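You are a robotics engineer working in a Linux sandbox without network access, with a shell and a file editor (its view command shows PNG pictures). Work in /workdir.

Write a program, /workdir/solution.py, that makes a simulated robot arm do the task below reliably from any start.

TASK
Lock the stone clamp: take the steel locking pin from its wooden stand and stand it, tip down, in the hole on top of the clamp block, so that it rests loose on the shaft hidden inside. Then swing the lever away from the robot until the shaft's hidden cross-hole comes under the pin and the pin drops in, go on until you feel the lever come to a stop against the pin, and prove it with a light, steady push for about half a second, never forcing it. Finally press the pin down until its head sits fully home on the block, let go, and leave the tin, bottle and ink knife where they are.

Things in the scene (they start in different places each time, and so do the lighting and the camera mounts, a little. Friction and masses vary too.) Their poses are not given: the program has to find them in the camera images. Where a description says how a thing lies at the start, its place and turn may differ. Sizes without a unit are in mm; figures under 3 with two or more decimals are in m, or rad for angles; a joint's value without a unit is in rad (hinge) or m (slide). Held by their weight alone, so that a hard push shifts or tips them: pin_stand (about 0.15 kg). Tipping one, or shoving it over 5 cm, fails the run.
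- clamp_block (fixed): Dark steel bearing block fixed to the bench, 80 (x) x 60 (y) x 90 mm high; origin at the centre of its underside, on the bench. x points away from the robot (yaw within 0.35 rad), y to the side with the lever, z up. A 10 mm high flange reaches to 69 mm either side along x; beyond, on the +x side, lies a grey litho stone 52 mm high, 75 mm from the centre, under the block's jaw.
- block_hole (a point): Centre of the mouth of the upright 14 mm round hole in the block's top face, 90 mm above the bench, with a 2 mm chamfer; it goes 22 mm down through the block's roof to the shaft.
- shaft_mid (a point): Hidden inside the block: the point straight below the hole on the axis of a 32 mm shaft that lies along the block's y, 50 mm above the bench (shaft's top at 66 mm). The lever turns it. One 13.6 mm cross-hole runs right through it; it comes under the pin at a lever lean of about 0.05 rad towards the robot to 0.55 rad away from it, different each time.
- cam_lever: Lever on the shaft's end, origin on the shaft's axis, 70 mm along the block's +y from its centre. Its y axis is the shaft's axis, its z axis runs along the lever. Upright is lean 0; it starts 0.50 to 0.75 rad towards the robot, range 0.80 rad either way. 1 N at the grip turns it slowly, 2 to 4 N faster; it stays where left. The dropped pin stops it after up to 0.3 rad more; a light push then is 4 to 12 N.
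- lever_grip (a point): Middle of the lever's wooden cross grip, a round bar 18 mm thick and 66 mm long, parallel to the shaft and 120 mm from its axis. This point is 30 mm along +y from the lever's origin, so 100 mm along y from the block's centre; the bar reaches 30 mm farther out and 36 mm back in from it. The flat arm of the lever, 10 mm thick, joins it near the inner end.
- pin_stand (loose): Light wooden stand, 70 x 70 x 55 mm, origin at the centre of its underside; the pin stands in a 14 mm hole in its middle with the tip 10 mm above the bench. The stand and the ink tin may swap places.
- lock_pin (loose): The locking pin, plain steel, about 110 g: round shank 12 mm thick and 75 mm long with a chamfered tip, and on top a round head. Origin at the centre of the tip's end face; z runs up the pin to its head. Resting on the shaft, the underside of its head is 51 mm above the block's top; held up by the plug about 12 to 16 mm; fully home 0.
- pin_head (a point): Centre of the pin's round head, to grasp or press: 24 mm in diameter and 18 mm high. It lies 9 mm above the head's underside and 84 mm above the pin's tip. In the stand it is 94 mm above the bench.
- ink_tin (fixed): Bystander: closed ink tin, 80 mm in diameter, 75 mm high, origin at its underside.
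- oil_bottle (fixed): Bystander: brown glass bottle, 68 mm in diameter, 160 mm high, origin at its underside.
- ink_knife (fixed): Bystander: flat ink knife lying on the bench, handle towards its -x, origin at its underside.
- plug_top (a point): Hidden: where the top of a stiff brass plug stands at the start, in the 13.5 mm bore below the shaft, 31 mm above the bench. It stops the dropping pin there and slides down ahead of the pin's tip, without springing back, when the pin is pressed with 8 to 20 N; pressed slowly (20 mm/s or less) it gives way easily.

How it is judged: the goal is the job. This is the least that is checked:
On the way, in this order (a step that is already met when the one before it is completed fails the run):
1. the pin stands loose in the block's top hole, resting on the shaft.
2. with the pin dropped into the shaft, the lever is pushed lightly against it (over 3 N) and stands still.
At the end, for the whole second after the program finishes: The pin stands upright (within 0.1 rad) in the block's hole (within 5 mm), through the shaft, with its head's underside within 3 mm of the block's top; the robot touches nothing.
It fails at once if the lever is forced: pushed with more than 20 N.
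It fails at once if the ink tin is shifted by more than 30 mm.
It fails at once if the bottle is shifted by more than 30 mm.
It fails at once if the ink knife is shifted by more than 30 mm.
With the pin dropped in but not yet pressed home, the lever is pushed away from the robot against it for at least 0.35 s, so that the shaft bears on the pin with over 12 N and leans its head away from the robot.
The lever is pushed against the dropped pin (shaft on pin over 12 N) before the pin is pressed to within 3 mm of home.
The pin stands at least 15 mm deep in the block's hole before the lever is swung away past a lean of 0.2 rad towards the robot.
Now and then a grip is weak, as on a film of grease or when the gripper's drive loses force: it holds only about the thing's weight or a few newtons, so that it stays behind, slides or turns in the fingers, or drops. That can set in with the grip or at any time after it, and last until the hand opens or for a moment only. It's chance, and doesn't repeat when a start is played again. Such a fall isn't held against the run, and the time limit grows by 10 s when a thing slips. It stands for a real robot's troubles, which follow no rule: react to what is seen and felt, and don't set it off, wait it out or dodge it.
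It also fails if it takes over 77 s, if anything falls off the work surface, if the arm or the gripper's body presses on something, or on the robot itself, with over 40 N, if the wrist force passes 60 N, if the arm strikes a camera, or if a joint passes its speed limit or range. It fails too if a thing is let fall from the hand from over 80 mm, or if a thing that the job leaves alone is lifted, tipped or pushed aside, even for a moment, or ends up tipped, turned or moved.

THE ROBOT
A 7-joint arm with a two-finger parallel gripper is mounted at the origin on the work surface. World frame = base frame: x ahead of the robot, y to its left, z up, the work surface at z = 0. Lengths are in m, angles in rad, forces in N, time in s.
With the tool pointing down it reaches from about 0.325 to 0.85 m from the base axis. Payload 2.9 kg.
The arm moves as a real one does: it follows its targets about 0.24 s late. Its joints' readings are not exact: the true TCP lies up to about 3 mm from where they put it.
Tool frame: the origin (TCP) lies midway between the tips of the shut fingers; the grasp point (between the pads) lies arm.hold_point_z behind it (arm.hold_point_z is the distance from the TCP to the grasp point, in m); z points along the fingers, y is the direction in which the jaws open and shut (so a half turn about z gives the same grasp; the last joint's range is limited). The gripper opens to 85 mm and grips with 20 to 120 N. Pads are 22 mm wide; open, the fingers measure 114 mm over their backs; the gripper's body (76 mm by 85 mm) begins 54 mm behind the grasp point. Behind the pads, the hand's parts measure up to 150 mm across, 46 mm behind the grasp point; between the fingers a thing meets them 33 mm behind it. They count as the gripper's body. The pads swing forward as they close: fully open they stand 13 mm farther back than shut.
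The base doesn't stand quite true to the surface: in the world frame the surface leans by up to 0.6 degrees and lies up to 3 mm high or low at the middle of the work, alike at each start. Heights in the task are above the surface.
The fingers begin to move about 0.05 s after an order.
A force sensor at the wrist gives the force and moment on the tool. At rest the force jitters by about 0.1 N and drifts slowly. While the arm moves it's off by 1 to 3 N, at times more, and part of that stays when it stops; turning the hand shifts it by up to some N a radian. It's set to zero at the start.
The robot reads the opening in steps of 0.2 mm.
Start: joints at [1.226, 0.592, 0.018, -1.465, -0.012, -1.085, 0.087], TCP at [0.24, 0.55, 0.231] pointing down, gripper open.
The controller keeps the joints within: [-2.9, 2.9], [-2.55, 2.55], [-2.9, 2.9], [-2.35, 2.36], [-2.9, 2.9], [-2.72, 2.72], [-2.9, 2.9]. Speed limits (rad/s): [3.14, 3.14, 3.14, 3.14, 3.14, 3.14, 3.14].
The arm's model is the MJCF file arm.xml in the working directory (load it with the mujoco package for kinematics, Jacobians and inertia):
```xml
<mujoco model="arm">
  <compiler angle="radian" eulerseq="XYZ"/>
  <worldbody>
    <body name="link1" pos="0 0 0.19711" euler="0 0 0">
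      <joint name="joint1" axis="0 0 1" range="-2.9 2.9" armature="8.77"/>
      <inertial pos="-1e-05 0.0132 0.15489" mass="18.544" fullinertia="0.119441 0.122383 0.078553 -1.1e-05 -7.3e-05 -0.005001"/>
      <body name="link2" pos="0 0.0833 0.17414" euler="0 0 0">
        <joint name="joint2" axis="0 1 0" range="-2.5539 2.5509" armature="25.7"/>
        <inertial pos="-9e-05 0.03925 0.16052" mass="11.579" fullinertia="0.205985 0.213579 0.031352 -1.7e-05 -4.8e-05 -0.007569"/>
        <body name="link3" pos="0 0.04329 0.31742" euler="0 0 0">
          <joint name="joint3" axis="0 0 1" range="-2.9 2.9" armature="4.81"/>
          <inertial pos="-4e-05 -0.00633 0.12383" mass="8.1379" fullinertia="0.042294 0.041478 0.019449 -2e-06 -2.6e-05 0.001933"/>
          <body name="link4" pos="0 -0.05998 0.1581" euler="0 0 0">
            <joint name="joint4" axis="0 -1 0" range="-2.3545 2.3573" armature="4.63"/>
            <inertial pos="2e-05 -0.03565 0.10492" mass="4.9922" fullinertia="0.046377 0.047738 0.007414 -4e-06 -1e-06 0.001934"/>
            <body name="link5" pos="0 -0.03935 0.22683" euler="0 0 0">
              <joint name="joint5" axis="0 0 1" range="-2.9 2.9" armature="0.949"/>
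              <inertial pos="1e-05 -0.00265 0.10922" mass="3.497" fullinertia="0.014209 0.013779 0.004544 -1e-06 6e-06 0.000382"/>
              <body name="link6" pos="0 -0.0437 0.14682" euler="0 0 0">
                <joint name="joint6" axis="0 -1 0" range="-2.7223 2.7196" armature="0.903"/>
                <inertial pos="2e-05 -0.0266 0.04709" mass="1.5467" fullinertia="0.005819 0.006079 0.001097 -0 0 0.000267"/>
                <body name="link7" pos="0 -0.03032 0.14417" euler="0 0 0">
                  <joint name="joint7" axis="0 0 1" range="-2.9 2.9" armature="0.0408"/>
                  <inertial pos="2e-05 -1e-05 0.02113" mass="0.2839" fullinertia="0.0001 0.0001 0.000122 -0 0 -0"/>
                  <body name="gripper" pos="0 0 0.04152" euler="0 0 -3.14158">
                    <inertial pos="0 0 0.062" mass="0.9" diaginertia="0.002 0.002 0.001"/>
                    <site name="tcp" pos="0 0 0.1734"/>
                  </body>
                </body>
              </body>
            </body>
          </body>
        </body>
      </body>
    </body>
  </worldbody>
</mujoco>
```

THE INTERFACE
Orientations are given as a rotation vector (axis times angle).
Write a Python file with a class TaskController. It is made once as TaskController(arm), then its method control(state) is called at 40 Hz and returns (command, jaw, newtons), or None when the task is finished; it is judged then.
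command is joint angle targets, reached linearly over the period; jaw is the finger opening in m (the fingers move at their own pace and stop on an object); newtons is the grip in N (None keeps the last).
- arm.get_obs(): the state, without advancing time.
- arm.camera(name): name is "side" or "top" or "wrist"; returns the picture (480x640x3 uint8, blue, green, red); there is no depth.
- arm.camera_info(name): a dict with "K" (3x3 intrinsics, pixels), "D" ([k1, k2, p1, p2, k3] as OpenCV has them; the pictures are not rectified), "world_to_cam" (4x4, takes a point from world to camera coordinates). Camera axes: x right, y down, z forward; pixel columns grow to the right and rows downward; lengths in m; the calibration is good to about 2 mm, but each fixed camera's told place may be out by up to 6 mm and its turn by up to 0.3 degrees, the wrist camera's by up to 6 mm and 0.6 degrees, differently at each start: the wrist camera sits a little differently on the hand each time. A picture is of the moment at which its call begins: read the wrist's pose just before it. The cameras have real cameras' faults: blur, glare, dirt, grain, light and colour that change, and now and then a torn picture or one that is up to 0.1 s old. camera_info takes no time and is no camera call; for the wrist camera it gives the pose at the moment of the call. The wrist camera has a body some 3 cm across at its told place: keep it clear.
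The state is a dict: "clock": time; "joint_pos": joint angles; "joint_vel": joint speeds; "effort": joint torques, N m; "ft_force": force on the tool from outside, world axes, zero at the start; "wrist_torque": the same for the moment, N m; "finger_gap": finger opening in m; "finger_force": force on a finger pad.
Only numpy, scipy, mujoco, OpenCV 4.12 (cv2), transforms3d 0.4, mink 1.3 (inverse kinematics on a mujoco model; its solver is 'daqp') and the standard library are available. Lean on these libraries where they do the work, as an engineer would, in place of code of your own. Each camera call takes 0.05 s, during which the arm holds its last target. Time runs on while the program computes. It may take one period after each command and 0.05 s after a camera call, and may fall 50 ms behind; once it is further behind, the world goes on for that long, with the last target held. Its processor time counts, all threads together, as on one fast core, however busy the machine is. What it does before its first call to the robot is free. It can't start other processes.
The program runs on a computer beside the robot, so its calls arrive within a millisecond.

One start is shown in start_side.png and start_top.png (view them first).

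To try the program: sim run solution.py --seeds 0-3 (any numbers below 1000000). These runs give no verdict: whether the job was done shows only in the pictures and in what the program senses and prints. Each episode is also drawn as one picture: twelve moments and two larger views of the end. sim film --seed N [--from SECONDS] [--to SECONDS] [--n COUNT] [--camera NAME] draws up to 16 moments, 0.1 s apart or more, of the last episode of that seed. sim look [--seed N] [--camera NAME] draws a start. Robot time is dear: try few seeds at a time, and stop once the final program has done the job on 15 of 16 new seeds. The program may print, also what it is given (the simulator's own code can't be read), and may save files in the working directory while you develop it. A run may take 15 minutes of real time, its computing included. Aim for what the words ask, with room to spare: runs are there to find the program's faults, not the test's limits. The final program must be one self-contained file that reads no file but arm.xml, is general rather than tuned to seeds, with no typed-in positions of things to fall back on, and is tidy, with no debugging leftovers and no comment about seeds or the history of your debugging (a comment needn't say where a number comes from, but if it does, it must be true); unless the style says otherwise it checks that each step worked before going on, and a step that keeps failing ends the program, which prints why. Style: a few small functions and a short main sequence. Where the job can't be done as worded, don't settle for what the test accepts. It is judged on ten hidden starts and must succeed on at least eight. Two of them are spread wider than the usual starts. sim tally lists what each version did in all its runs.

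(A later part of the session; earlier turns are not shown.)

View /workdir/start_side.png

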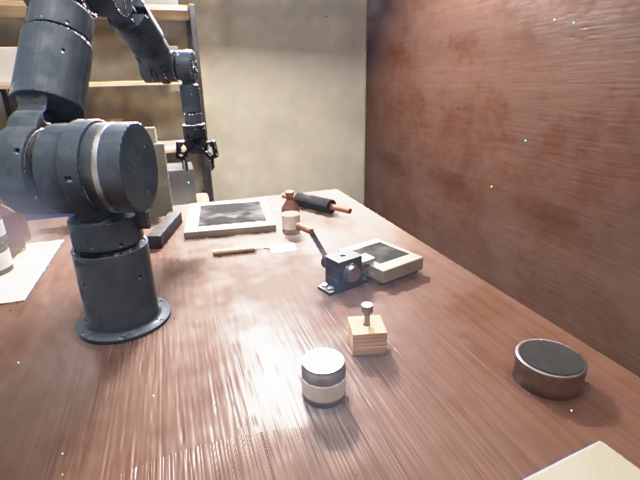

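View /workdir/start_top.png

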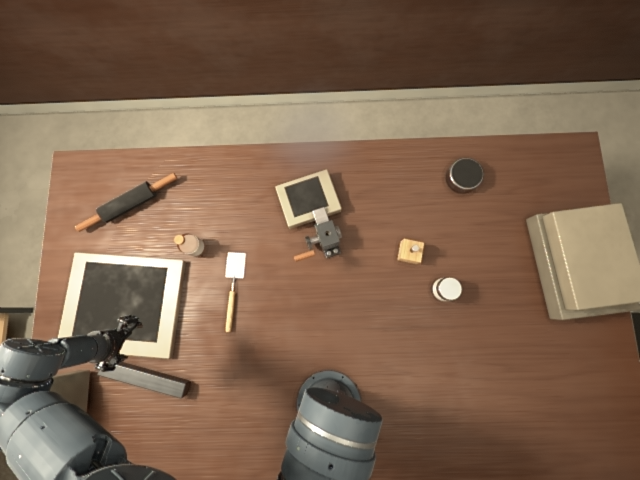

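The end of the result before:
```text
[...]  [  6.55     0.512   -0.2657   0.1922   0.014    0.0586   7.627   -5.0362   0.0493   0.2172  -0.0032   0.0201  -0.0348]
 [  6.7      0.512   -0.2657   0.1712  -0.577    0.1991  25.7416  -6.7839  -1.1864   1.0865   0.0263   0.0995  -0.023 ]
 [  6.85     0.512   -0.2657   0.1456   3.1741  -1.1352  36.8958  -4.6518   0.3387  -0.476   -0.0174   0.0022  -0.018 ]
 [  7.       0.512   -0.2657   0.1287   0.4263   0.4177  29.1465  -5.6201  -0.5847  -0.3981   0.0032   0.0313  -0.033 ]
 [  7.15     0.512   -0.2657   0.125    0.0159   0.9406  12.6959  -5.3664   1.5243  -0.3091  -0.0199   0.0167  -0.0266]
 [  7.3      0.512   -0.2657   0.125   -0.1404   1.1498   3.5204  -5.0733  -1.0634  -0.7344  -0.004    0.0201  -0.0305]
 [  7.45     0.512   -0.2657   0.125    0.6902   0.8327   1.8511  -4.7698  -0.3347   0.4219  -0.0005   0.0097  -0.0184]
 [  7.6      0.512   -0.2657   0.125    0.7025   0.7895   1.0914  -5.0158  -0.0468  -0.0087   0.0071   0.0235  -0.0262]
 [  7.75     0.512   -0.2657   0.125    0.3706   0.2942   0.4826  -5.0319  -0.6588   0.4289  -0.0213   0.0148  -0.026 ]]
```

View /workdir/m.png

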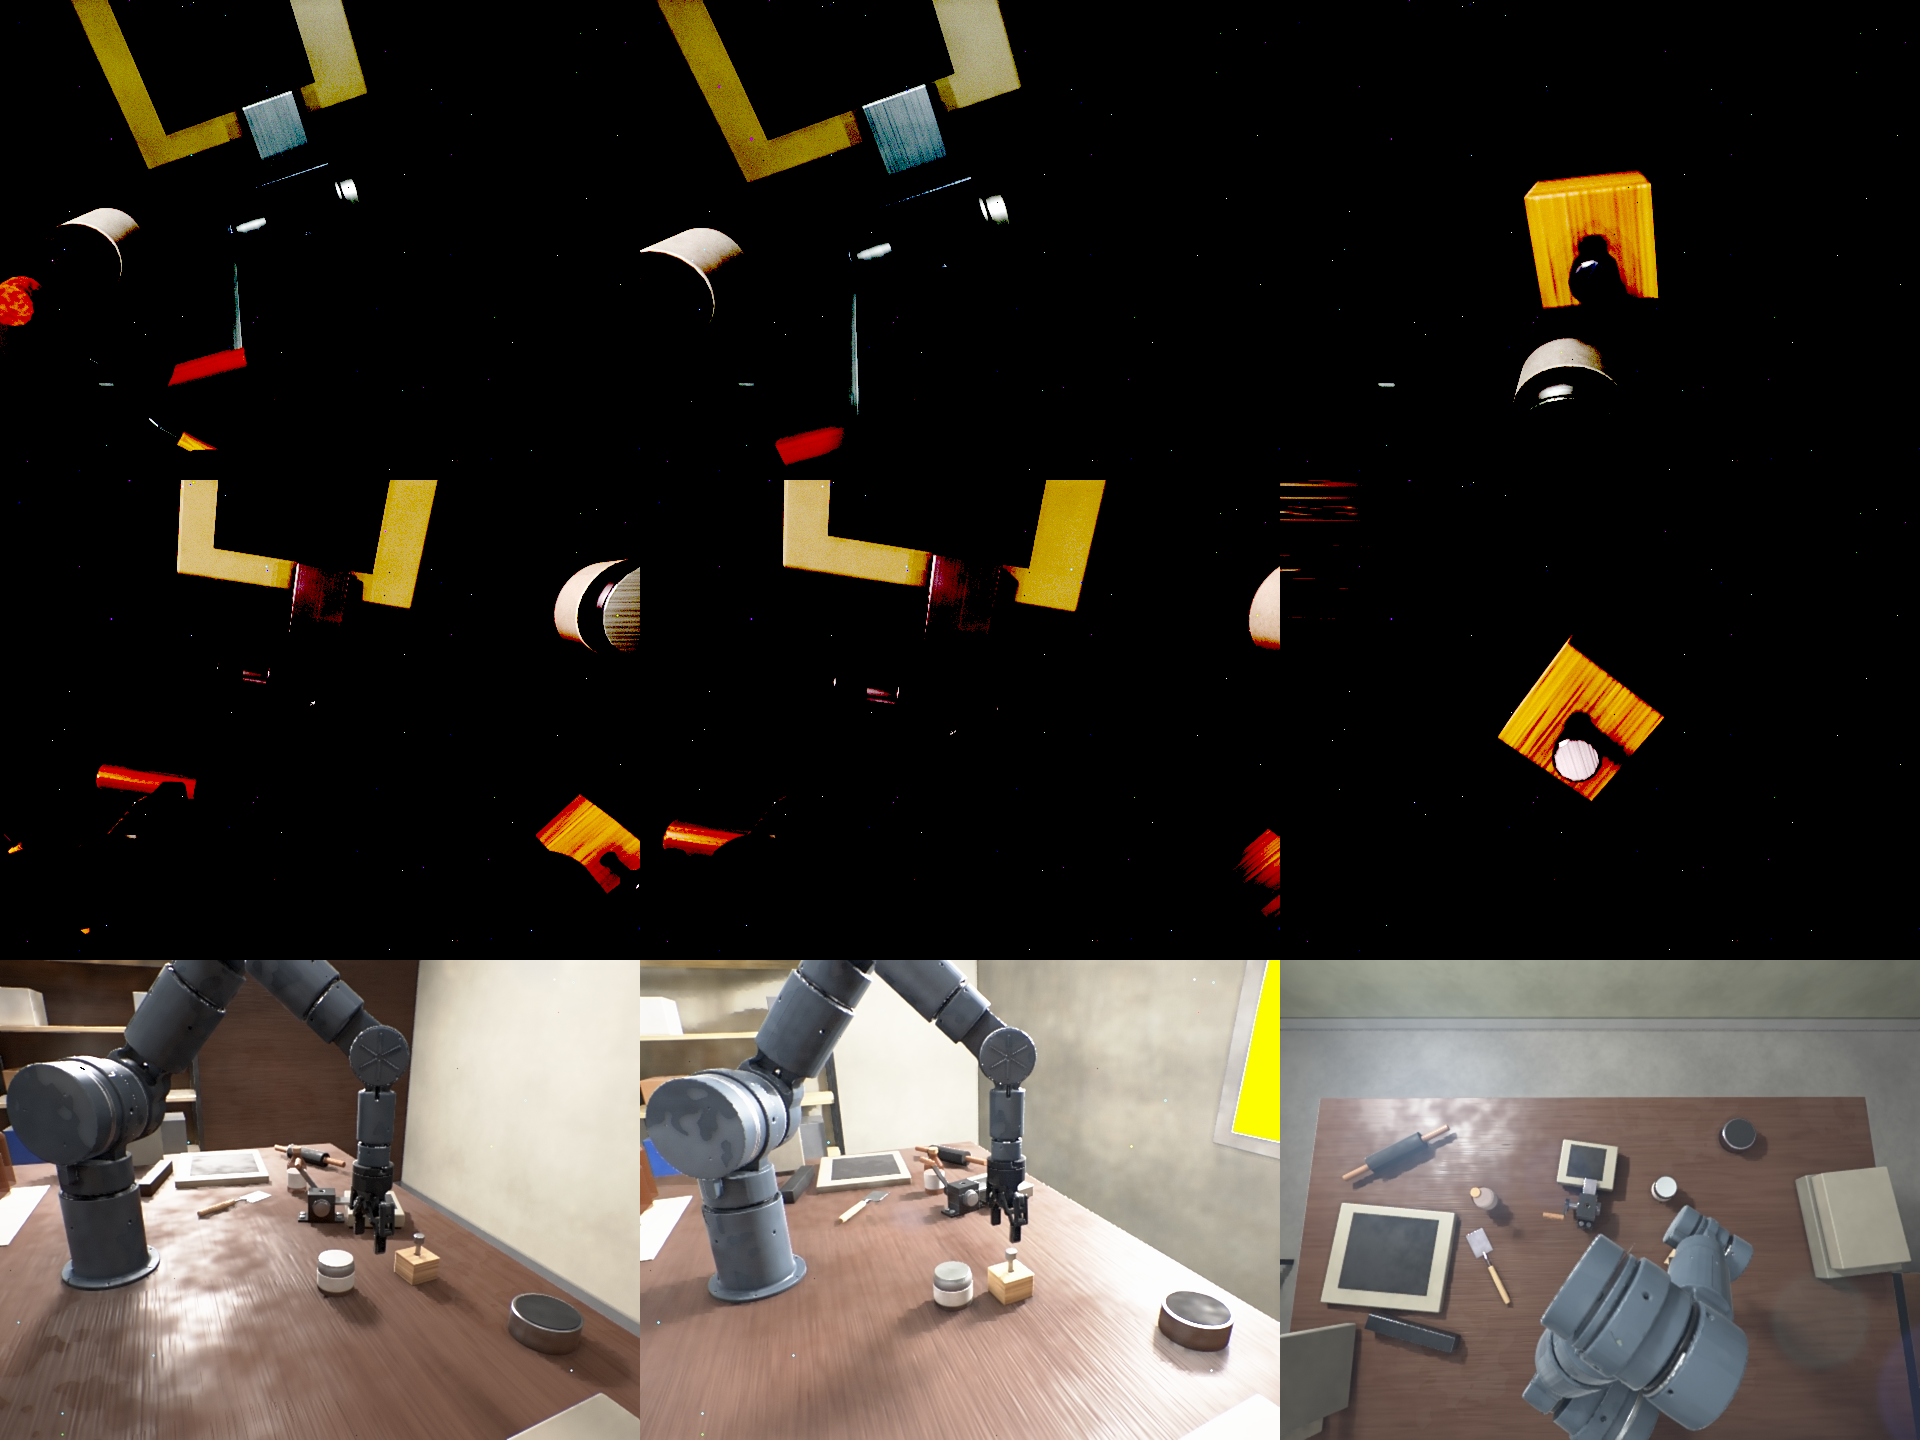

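```bash
cd /workdir; mkdir -p tops; for s in $(seq 0 47); do f=$(sim look --seed $s --camera top | awk '{print $2}'); mv $f tops/$s.png; done
cat > r.py <<'E'
import cv2,numpy as np,pickle
def rect(im,i,c,yaw,z,res=.0005,n=640):
    v,u=np.mgrid[:n,:n]; x=(520-v)*res; y=(n/2-u)*res
    P=np.stack([c[0]+x*np.cos(yaw)-y*np.sin(yaw),c[1]+x*np.sin(yaw)+y*np.cos(yaw),0*x+z],-1).reshape(-1,3)
    T=np.array(i['world_to_cam']); p=cv2.projectPoints(P,cv2.Rodrigues(T[:3,:3])[0],T[:3,3],np.array(i['K']),np.array(i['D']))[0].reshape(n,n,2).astype('f4')
    return cv2.remap(im,p,None,cv2.INTER_CUBIC)
S={s:pickle.load(open(f'd/p{s}.pk','rb'))[0] for s in (0,1,5)}
g=lambda i:np.uint8(np.clip(np.log1p(i.astype(float))*60,0,255))
rows=[]
for s,c,y in[(0,(.58,.115),-.27),(1,(.5874,.2028),.3),(5,(.51,.04),-.1)]:
    rows.append(np.vstack([rect(S[s][0][2],S[s][0][1],c,y,.052),rect(g(S[s][2][2]) if s else S[s][2][2],S[s][2][1],c,y,.052)]))
cv2.imwrite('m.png',np.hstack(rows))
I=[cv2.imread(f'tops/{s}.png')[120:360,170:490] for s in range(48)]
cv2.imwrite('m2.png',np.vstack([np.hstack(I[i:i+6]) for i in range(0,48,6)]))
E
python r.py
```

View /workdir/m.png

View /workdir/m2.png

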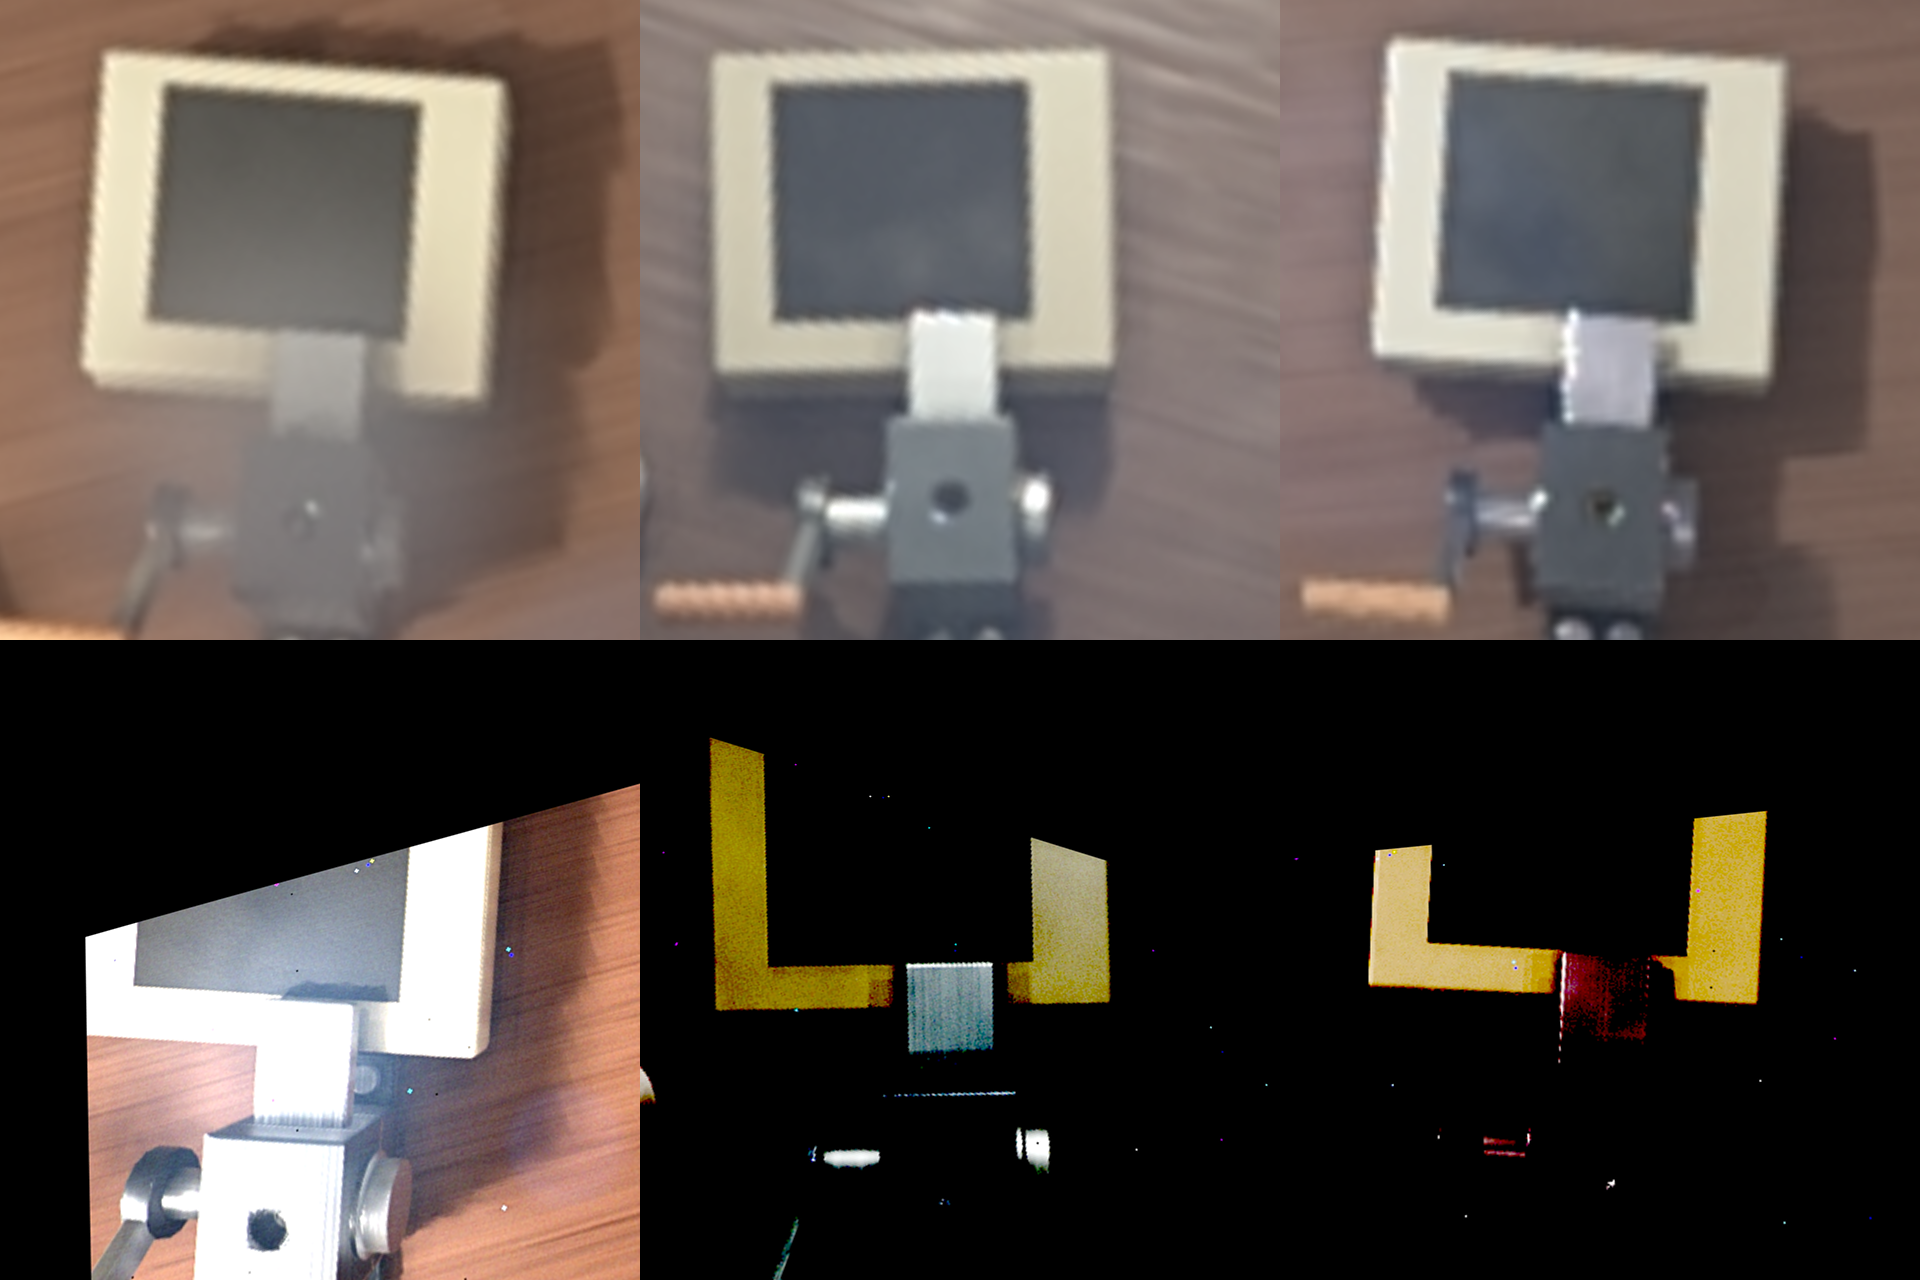

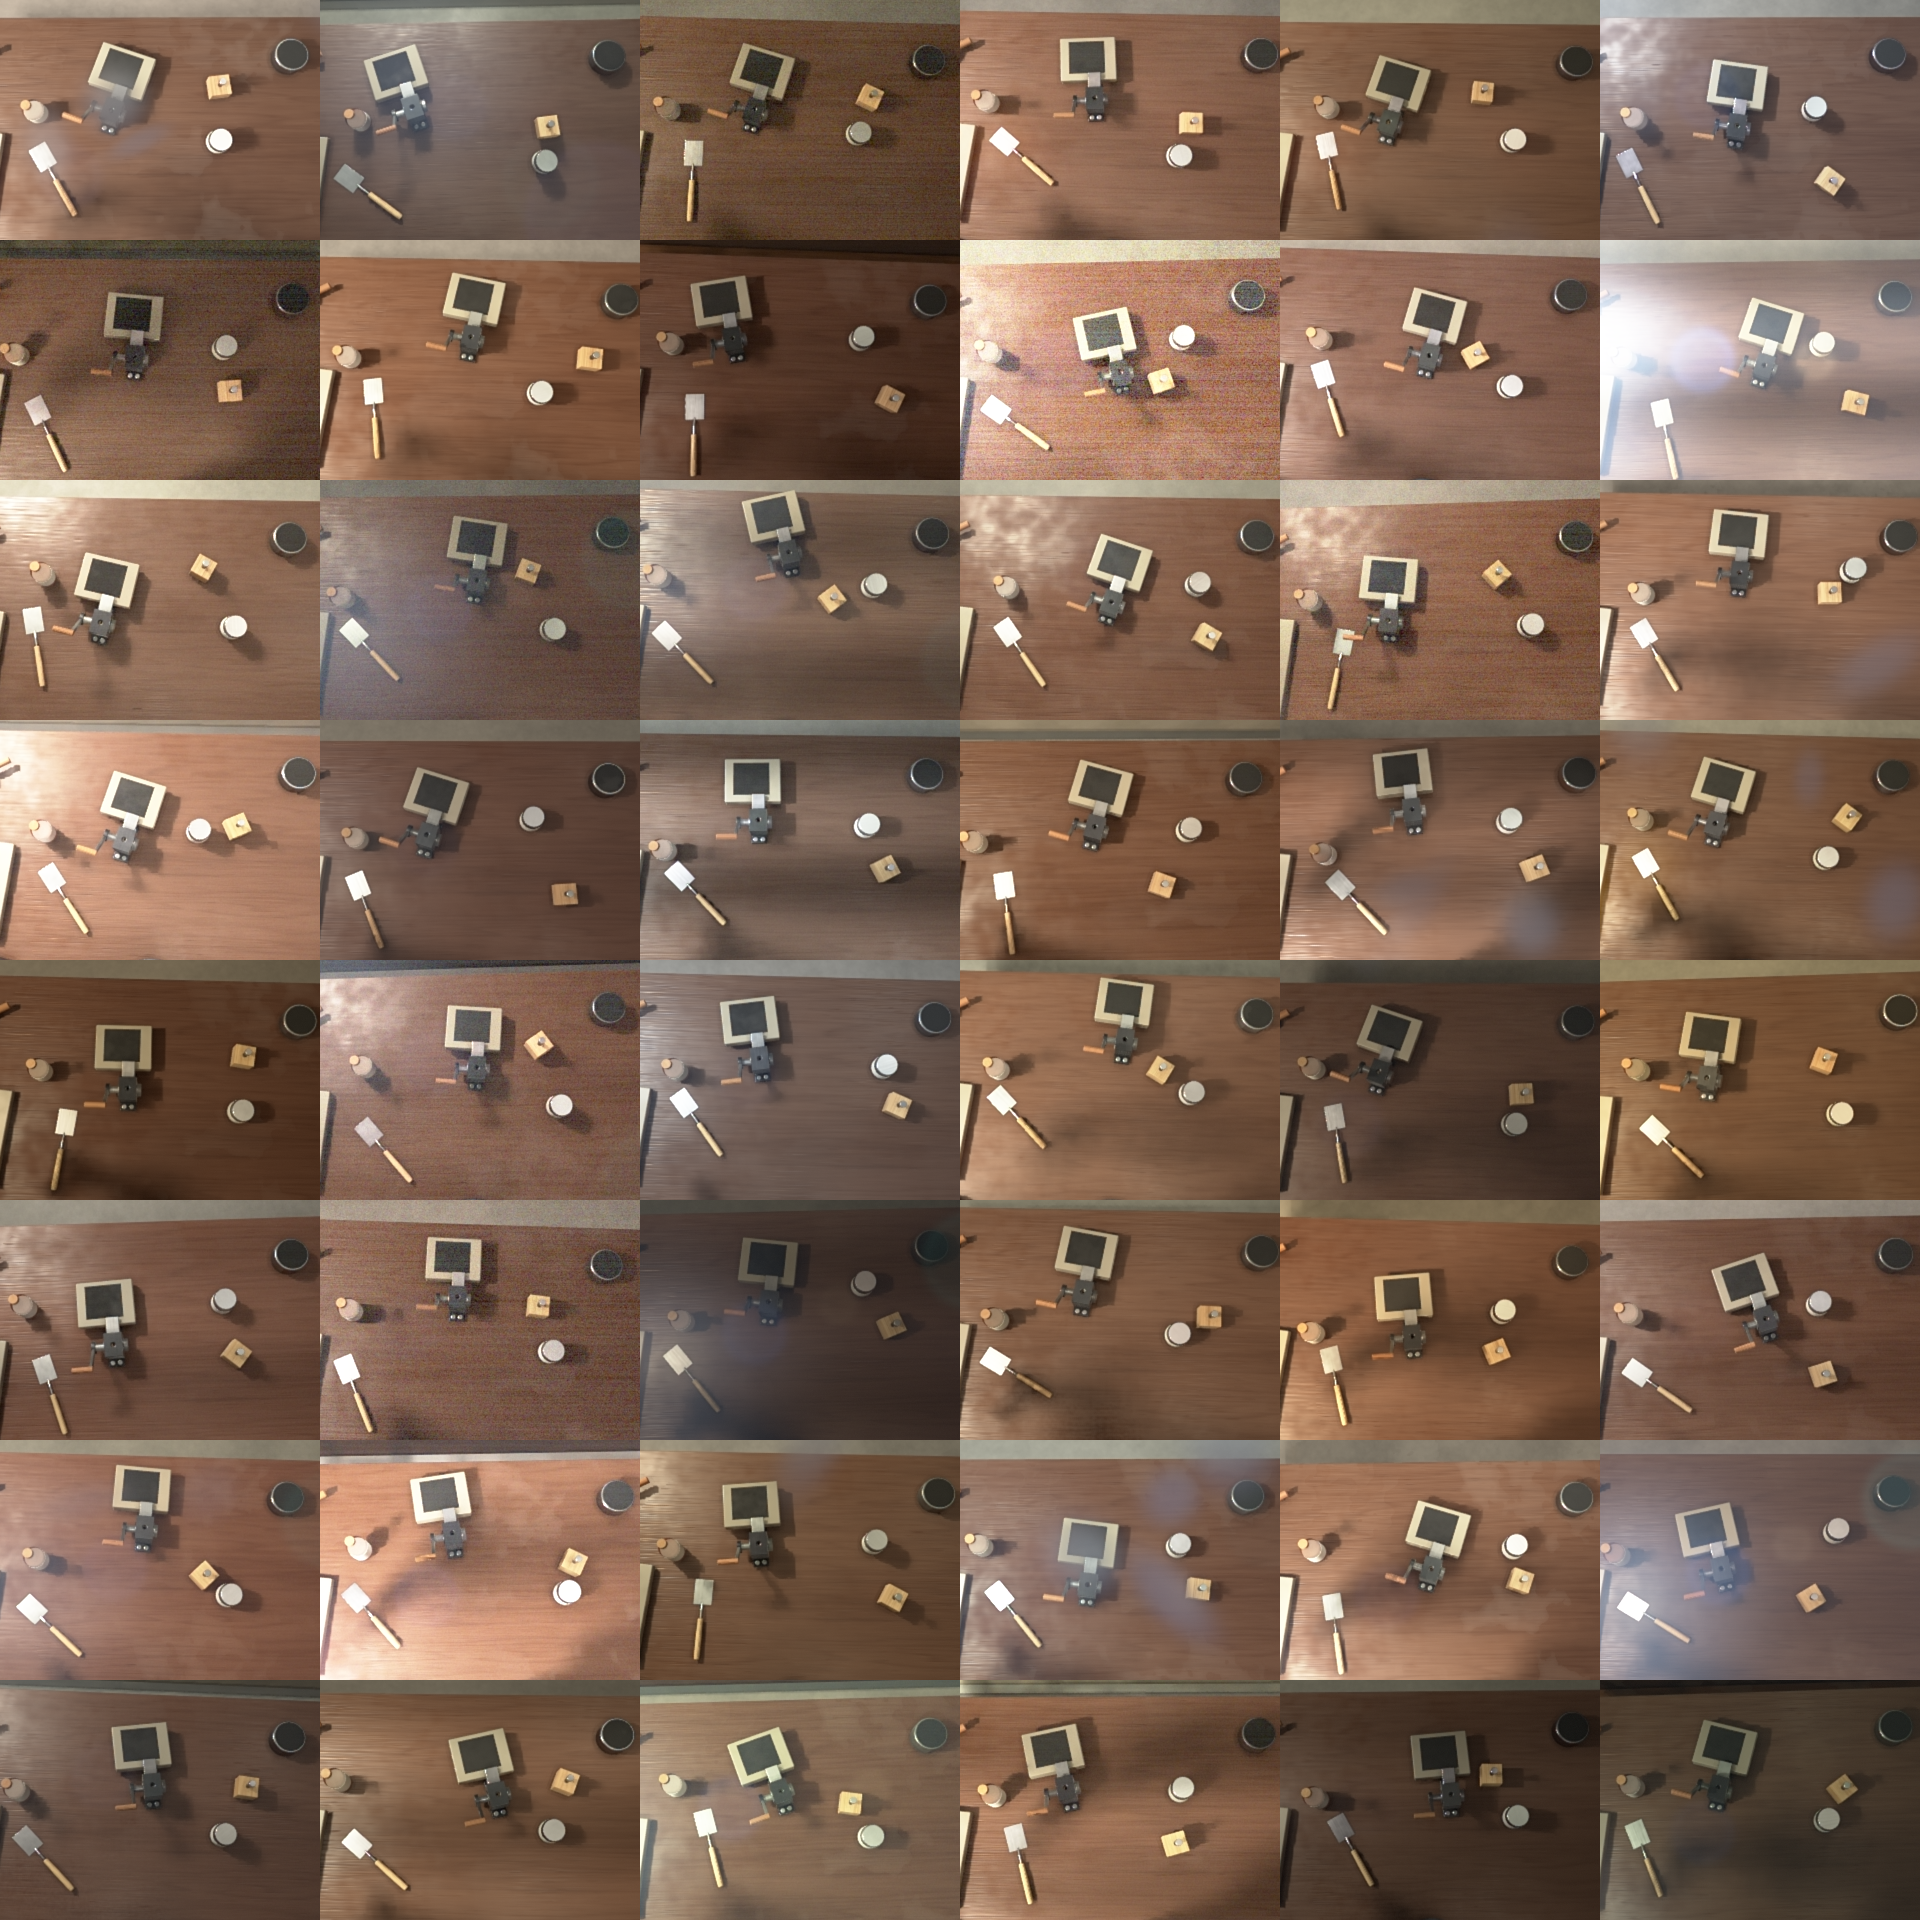

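```bash
cd /workdir; cat > base.py <<'E'
"""Lock the stone clamp: pin into the block, lever against the pin, pin pressed home."""
from collections import deque, namedtuple

import cv2
import mink
import mujoco
import numpy as np
from scipy.optimize import least_squares
from scipy.spatial.transform import Rotation

cv2.setNumThreads(1)
DT = 0.025
UP = np.array([0.0, 0.0, 1.0])

# Level rectangles (x0, x1, y0, y1, z) in their object's frame; a pose is (x, y, z, yaw).
STONE = (0.075, 0.235, -0.080, 0.120, 0.052)
INK = (0.097, 0.217, -0.040, 0.092, 0.052)
BLOCK = (-0.040, 0.040, -0.030, 0.030, 0.090)
STAND = (-0.035, 0.035, -0.035, 0.035, 0.055)

View = namedtuple("View", "image K D to_cam")


class Failure(Exception):
    """A step that could not be done."""


def turn(yaw):
    return Rotation.from_rotvec(yaw * UP).as_matrix()


def place(pose, points):
    """Points in an object's frame -> world."""
    return np.asarray(points) @ turn(pose[3]).T + pose[:3]


def snap(arm, camera):
    """Median of three pictures, which drops torn and stale ones and calms the grain."""
    info = arm.camera_info(camera)
    a, b, c = (arm.camera(camera) for _ in range(3))
    image = np.maximum(np.minimum(a, b), np.minimum(np.maximum(a, b), c))
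    return View(image, *(np.array(info[k], float) for k in ("K", "D", "world_to_cam")))


def project(view, points, mount_error=np.zeros(6)):
    seen = points.reshape(-1, 3) @ view.to_cam[:3, :3].T + view.to_cam[:3, 3]
    pixels = cv2.projectPoints(seen, mount_error[:3], mount_error[3:], view.K, view.D)[0]
    return pixels.reshape(*points.shape[:-1], 2)


def sample(image, pixels):
    return cv2.remap(np.float32(image), np.float32(pixels), None, cv2.INTER_LINEAR,
                     borderMode=cv2.BORDER_REPLICATE)


def grid(x0, x1, y0, y1, z, step=0.003):
    x, y = np.mgrid[x0:x1:step, y0:y1:step]
    return np.dstack([x, y, np.full_like(x, z)])


def inside(points, rect):
    x, y = points[..., 0], points[..., 1]
    return 1.0 * ((x > rect[0]) & (x < rect[1]) & (y > rect[2]) & (y < rect[3]))


def match(plan, bench, paint, centre, radius, yaws):
    """Best (score, pose) of a painted pattern in a plan view of the bench."""
    patch, best = grid(-radius, radius, -radius, radius, 0), (-1, None)
    for yaw in yaws:
        pattern = cv2.GaussianBlur(np.float32(paint(patch @ turn(yaw) + centre)), (0, 0), 1)
        _, score, _, (col, row) = cv2.minMaxLoc(cv2.matchTemplate(plan, pattern, cv2.TM_CCOEFF_NORMED))
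        if score > best[0]:
            origin = bench[row, col] - patch[0, 0] - turn(yaw) @ centre
            best = score, np.r_[origin[:2], 0, yaw]
    return best


def survey(view):
    """Rough poses of the block (by its inked stone) and the stand (by its yellow wood)."""
    bench = grid(0.15, 1.05, -0.6, 0.5, STONE[4])
    blue, green, red = cv2.split(sample(cv2.GaussianBlur(view.image, (0, 0), 0.8), project(view, bench)))
    found = (match(green + red, bench, lambda p: inside(p, STONE) - 1.4 * inside(p, INK) - 0.4 * inside(p, BLOCK),
                   np.array([0.11, 0.02, 0]), 0.16, np.arange(-0.6, 0.61, 0.04)),
             match(green + 0.5*red - 1.5*blue, bench, lambda p: inside(p, STAND) - 0.6 * (np.linalg.norm(p, axis=2) < 0.018),
                   np.zeros(3), 0.055, np.arange(0, np.pi / 2, 0.08)))
    return found


class Hand:
    """Moves the tool. Methods that take time are generators: one step per control period."""

    def __init__(self, arm):
        model = mujoco.MjModel.from_xml_path("arm.xml")
        self.arm, self.state = arm, arm.get_obs()
        self.command = mink.Configuration(model, self.state["joint_pos"])
        self.measured = mink.Configuration(model)
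        self.reach = mink.FrameTask("tcp", "site", position_cost=1.0, orientation_cost=0.5)
        self.posture = mink.PostureTask(model, cost=[0, 0, 0.05, 0, 0, 0, 0])
        self.posture.set_target_from_configuration(self.command)
        self.forces = deque(maxlen=10)
        self.sense(self.state)
        self.target = self.position
        self.rotation = self.command.get_transform_frame_to_world("tcp", "site").rotation().as_matrix()
        self.jaw = 0.085

    def sense(self, state):
        self.state = state
        self.measured.update(state["joint_pos"])
        self.position = self.measured.get_transform_frame_to_world("tcp", "site").translation()
        self.forces.append(np.array(state["ft_force"]))

    def force(self, samples=10):
        return np.mean(list(self.forces)[-samples:], axis=0)

    def aim(self, target):
        self.target = np.array(target)
        self.reach.set_target(mink.SE3.from_rotation_and_translation(mink.SO3.from_matrix(self.rotation), self.target))
        for _ in range(2):
            speed = mink.solve_ik(self.command, [self.reach, self.posture], DT, "daqp", damping=1e-6)
            self.command.integrate_inplace(speed, DT)

    def wait(self, seconds):
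        for _ in range(round(seconds / DT)):
            yield

    def move(self, goal, rotation=None, speed=0.25, settle=0.0):
        """Smooth straight move at the given mean speed."""
        start, base = self.target, self.rotation
        swing = Rotation.from_matrix((base if rotation is None else rotation) @ base.T).as_rotvec()
        seconds = 0.3 + max(np.linalg.norm(goal - start) / speed, np.linalg.norm(swing) / 1.5)
        for u in np.linspace(0, 1, round(seconds / DT) + 1)[1:]:
            u = u ** 3 * (10 - 15 * u + 6 * u * u)
            self.rotation = Rotation.from_rotvec(u * swing).as_matrix() @ base
            self.aim(start + u * (goal - start))
            yield
        yield from self.wait(settle)


def down(yaw):
    """Tool pointing down, its x axis (the camera's side) at the given yaw."""
    return turn(yaw) @ np.diag([1.0, -1.0, -1.0])


def look(hand, spot, height, yaw):
    """Wrist picture with the camera plumb above a spot and the fingertips at the given height."""
    camera = np.linalg.inv(hand.arm.camera_info("wrist")["world_to_cam"])[:3, 3]
    mount = hand.rotation.T @ (camera - hand.position)
    yield from hand.move(np.r_[(spot - down(yaw) @ mount)[:2], height], down(yaw), settle=0.6)
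    return snap(hand.arm, "wrist")
E
cat > t.py <<'E'
from base import *
import pickle,time
i=pickle.load(open('d/p0.pk','rb'))[0][0][1]
out=[]
for s in range(48):
    v=View(cv2.imread(f'tops/{s}.png'),*(np.array(i[k],float) for k in ("K", "D", "world_to_cam")))
    t=time.process_time(); (a,b),(c,d)=survey(v); print(s,round(a,2),b.round(3),round(c,2),d.round(3),round(time.process_time()-t,2))
    for p,r in((b,STONE),(b,BLOCK),(d,STAND)):
        cv2.polylines(v.image,[np.int32(project(v,place(p,[[r[x],r[y],r[4]] for x,y in((0,2),(0,3),(1,3),(1,2))])).round())],1,(0,255,0))
    out.append(v.image[120:340,170:490])
cv2.imwrite('m2.png',np.vstack([np.hstack(out[i:i+6]) for i in range(0,48,6)]))
E
python t.py
```

View /workdir/m2.png

```text
0 0.81 [ 0.575  0.123  0.    -0.36 ] 0.74 [ 0.667 -0.254  0.     0.   ] 0.34
1 0.79 [0.584 0.184 0.    0.32 ] 0.9 [ 0.523 -0.278  0.     0.16 ] 0.32
2 0.83 [ 0.574  0.116  0.    -0.32 ] 0.82 [ 0.625 -0.29   0.     1.12 ] 0.32
3 0.84 [0.617 0.047 0.    0.   ] 0.86 [ 0.535 -0.293  0.     0.   ] 0.32
4 0.78 [ 0.529  0.131  0.    -0.32 ] 0.85 [ 0.646 -0.194  0.     1.44 ] 0.32
5 0.83 [ 0.522  0.038  0.    -0.16 ] 0.84 [ 0.337 -0.278  0.     0.96 ] 0.32
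6 0.85 [ 0.552  0.045  0.    -0.12 ] 0.83 [ 0.436 -0.281  0.     0.   ] 0.33
7 0.85 [ 0.618 -0.01   0.    -0.24 ] 0.74 [ 0.55  -0.425  0.     0.   ] 0.32
8 0.84 [0.619 0.192 0.    0.16 ] 0.82 [ 0.409 -0.35   0.     1.12 ] 0.32
9 0.75 [ 0.497 -0.04   0.     0.2  ] 0.61 [ 0.478 -0.188  0.     0.   ] 0.32
10 0.76 [ 0.556 -0.006  0.    -0.28 ] 0.86 [ 0.565 -0.167  0.     0.48 ] 0.32
11 0.75 [ 0.517 -0.058  0.    -0.32 ] 0.87 [ 0.397 -0.365  0.     1.28 ] 0.33
12 0.81 [ 0.465  0.158  0.    -0.24 ] 0.85 [ 0.664 -0.2    0.     1.04 ] 0.32
13 0.78 [ 0.609 -0.027  0.    -0.2  ] 0.88 [ 0.649 -0.215  0.     1.2  ] 0.32
14 0.76 [ 0.715 -0.009  0.     0.24 ] 0.89 [ 0.553 -0.155  0.     0.64 ] 0.32
15 0.78 [ 0.532 -0.016  0.    -0.32 ] 0.86 [ 0.418 -0.341  0.     0.96 ] 0.32
16 0.73 [ 0.469  0.128  0.    -0.08 ] 0.81 [ 0.643 -0.248  0.     0.72 ] 0.32
17 0.86 [ 0.636  0.027  0.    -0.12 ] 0.78 [ 0.571 -0.29   0.     0.   ] 0.32
18 0.75 [ 0.544  0.077  0.    -0.32 ] 0.63 [ 0.598 -0.317  0.     0.32 ] 0.32
19 0.82 [ 0.556  0.137  0.    -0.32 ] 0.85 [ 0.358 -0.329  0.     0.   ] 0.32
20 0.75 [0.611 0.101 0.    0.   ] 0.76 [ 0.445 -0.335  0.     0.48 ] 0.32
21 0.84 [ 0.586  0.045  0.    -0.28 ] 0.91 [ 0.391 -0.185  0.     1.2  ] 0.32
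22 0.85 [0.647 0.049 0.    0.12 ] 0.78 [ 0.445 -0.365  0.     0.32 ] 0.33
23 0.83 [ 0.598  0.113  0.    -0.32 ] 0.79 [ 0.622 -0.35   0.     0.8  ] 0.32
24 0.83 [0.515 0.062 0.    0.   ] 0.82 [ 0.631 -0.338  0.     1.36 ] 0.32
25 0.8 [ 0.583 -0.031  0.    -0.08 ] 0.73 [ 0.676 -0.254  0.     0.56 ] 0.33
26 0.82 [0.617 0.094 0.    0.12 ] 0.81 [ 0.457 -0.377  0.     1.12 ] 0.33
27 0.84 [ 0.681 -0.058  0.    -0.16 ] 0.83 [ 0.58  -0.185  0.     0.96 ] 0.33
28 0.81 [ 0.569  0.168  0.    -0.36 ] 0.86 [ 0.496 -0.323  0.     0.   ] 0.32
29 0.82 [ 0.549  0.137  0.    -0.16 ] 0.85 [ 0.616 -0.269  0.     1.2  ] 0.32
30 0.79 [0.457 0.113 0.    0.08 ] 0.85 [ 0.43  -0.305  0.     0.88 ] 0.33
31 0.81 [ 0.616  0.033  0.    -0.04 ] 0.82 [ 0.595 -0.248  0.     0.   ] 0.32
32 0.74 [ 0.607  0.059  0.    -0.08 ] 0.82 [ 0.523 -0.356  0.     0.4  ] 0.32
33 0.83 [ 0.642  0.084  0.    -0.2  ] 0.81 [ 0.556 -0.356  0.     0.   ] 0.33
34 0.84 [0.481 0.05  0.    0.08 ] 0.93 [ 0.436 -0.236  0.     0.32 ] 0.32
35 0.84 [ 0.545 -0.062  0.     0.32 ] 0.85 [ 0.358 -0.254  0.     0.32 ] 0.32
36 0.84 [ 0.657  0.015  0.    -0.12 ] 0.84 [ 0.493 -0.194  0.     0.72 ] 0.32
37 0.81 [0.631 0.051 0.    0.16 ] 0.73 [ 0.535 -0.368  0.     1.12 ] 0.32
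38 0.79 [0.601 0.095 0.    0.08 ] 0.85 [ 0.415 -0.359  0.     1.04 ] 0.33
39 0.71 [ 0.453  0.063  0.    -0.12 ] 0.85 [ 0.445 -0.317  0.     1.44 ] 0.33
40 0.86 [ 0.508 -0.01   0.    -0.32 ] 0.89 [ 0.472 -0.32   0.     1.2  ] 0.33
41 0.77 [0.514 0.084 0.    0.24 ] 0.91 [ 0.415 -0.218  0.     0.48 ] 0.32
42 0.85 [ 0.592 -0.013  0.     0.08 ] 0.76 [ 0.592 -0.347  0.     1.36 ] 0.32
43 0.87 [ 0.565 -0.105  0.     0.24 ] 0.79 [ 0.613 -0.347  0.     1.2  ] 0.32
44 0.83 [0.571 0.022 0.    0.36 ] 0.9 [ 0.535 -0.218  0.     1.44 ] 0.33
45 0.82 [0.581 0.143 0.    0.2  ] 0.86 [ 0.394 -0.23   0.     0.24 ] 0.33
46 0.75 [ 0.559 -0.079  0.     0.08 ] 0.84 [ 0.637 -0.227  0.     0.   ] 0.33
47 0.85 [ 0.585  0.095  0.    -0.24 ] 0.81 [ 0.583 -0.329  0.     0.64 ] 0.33
```

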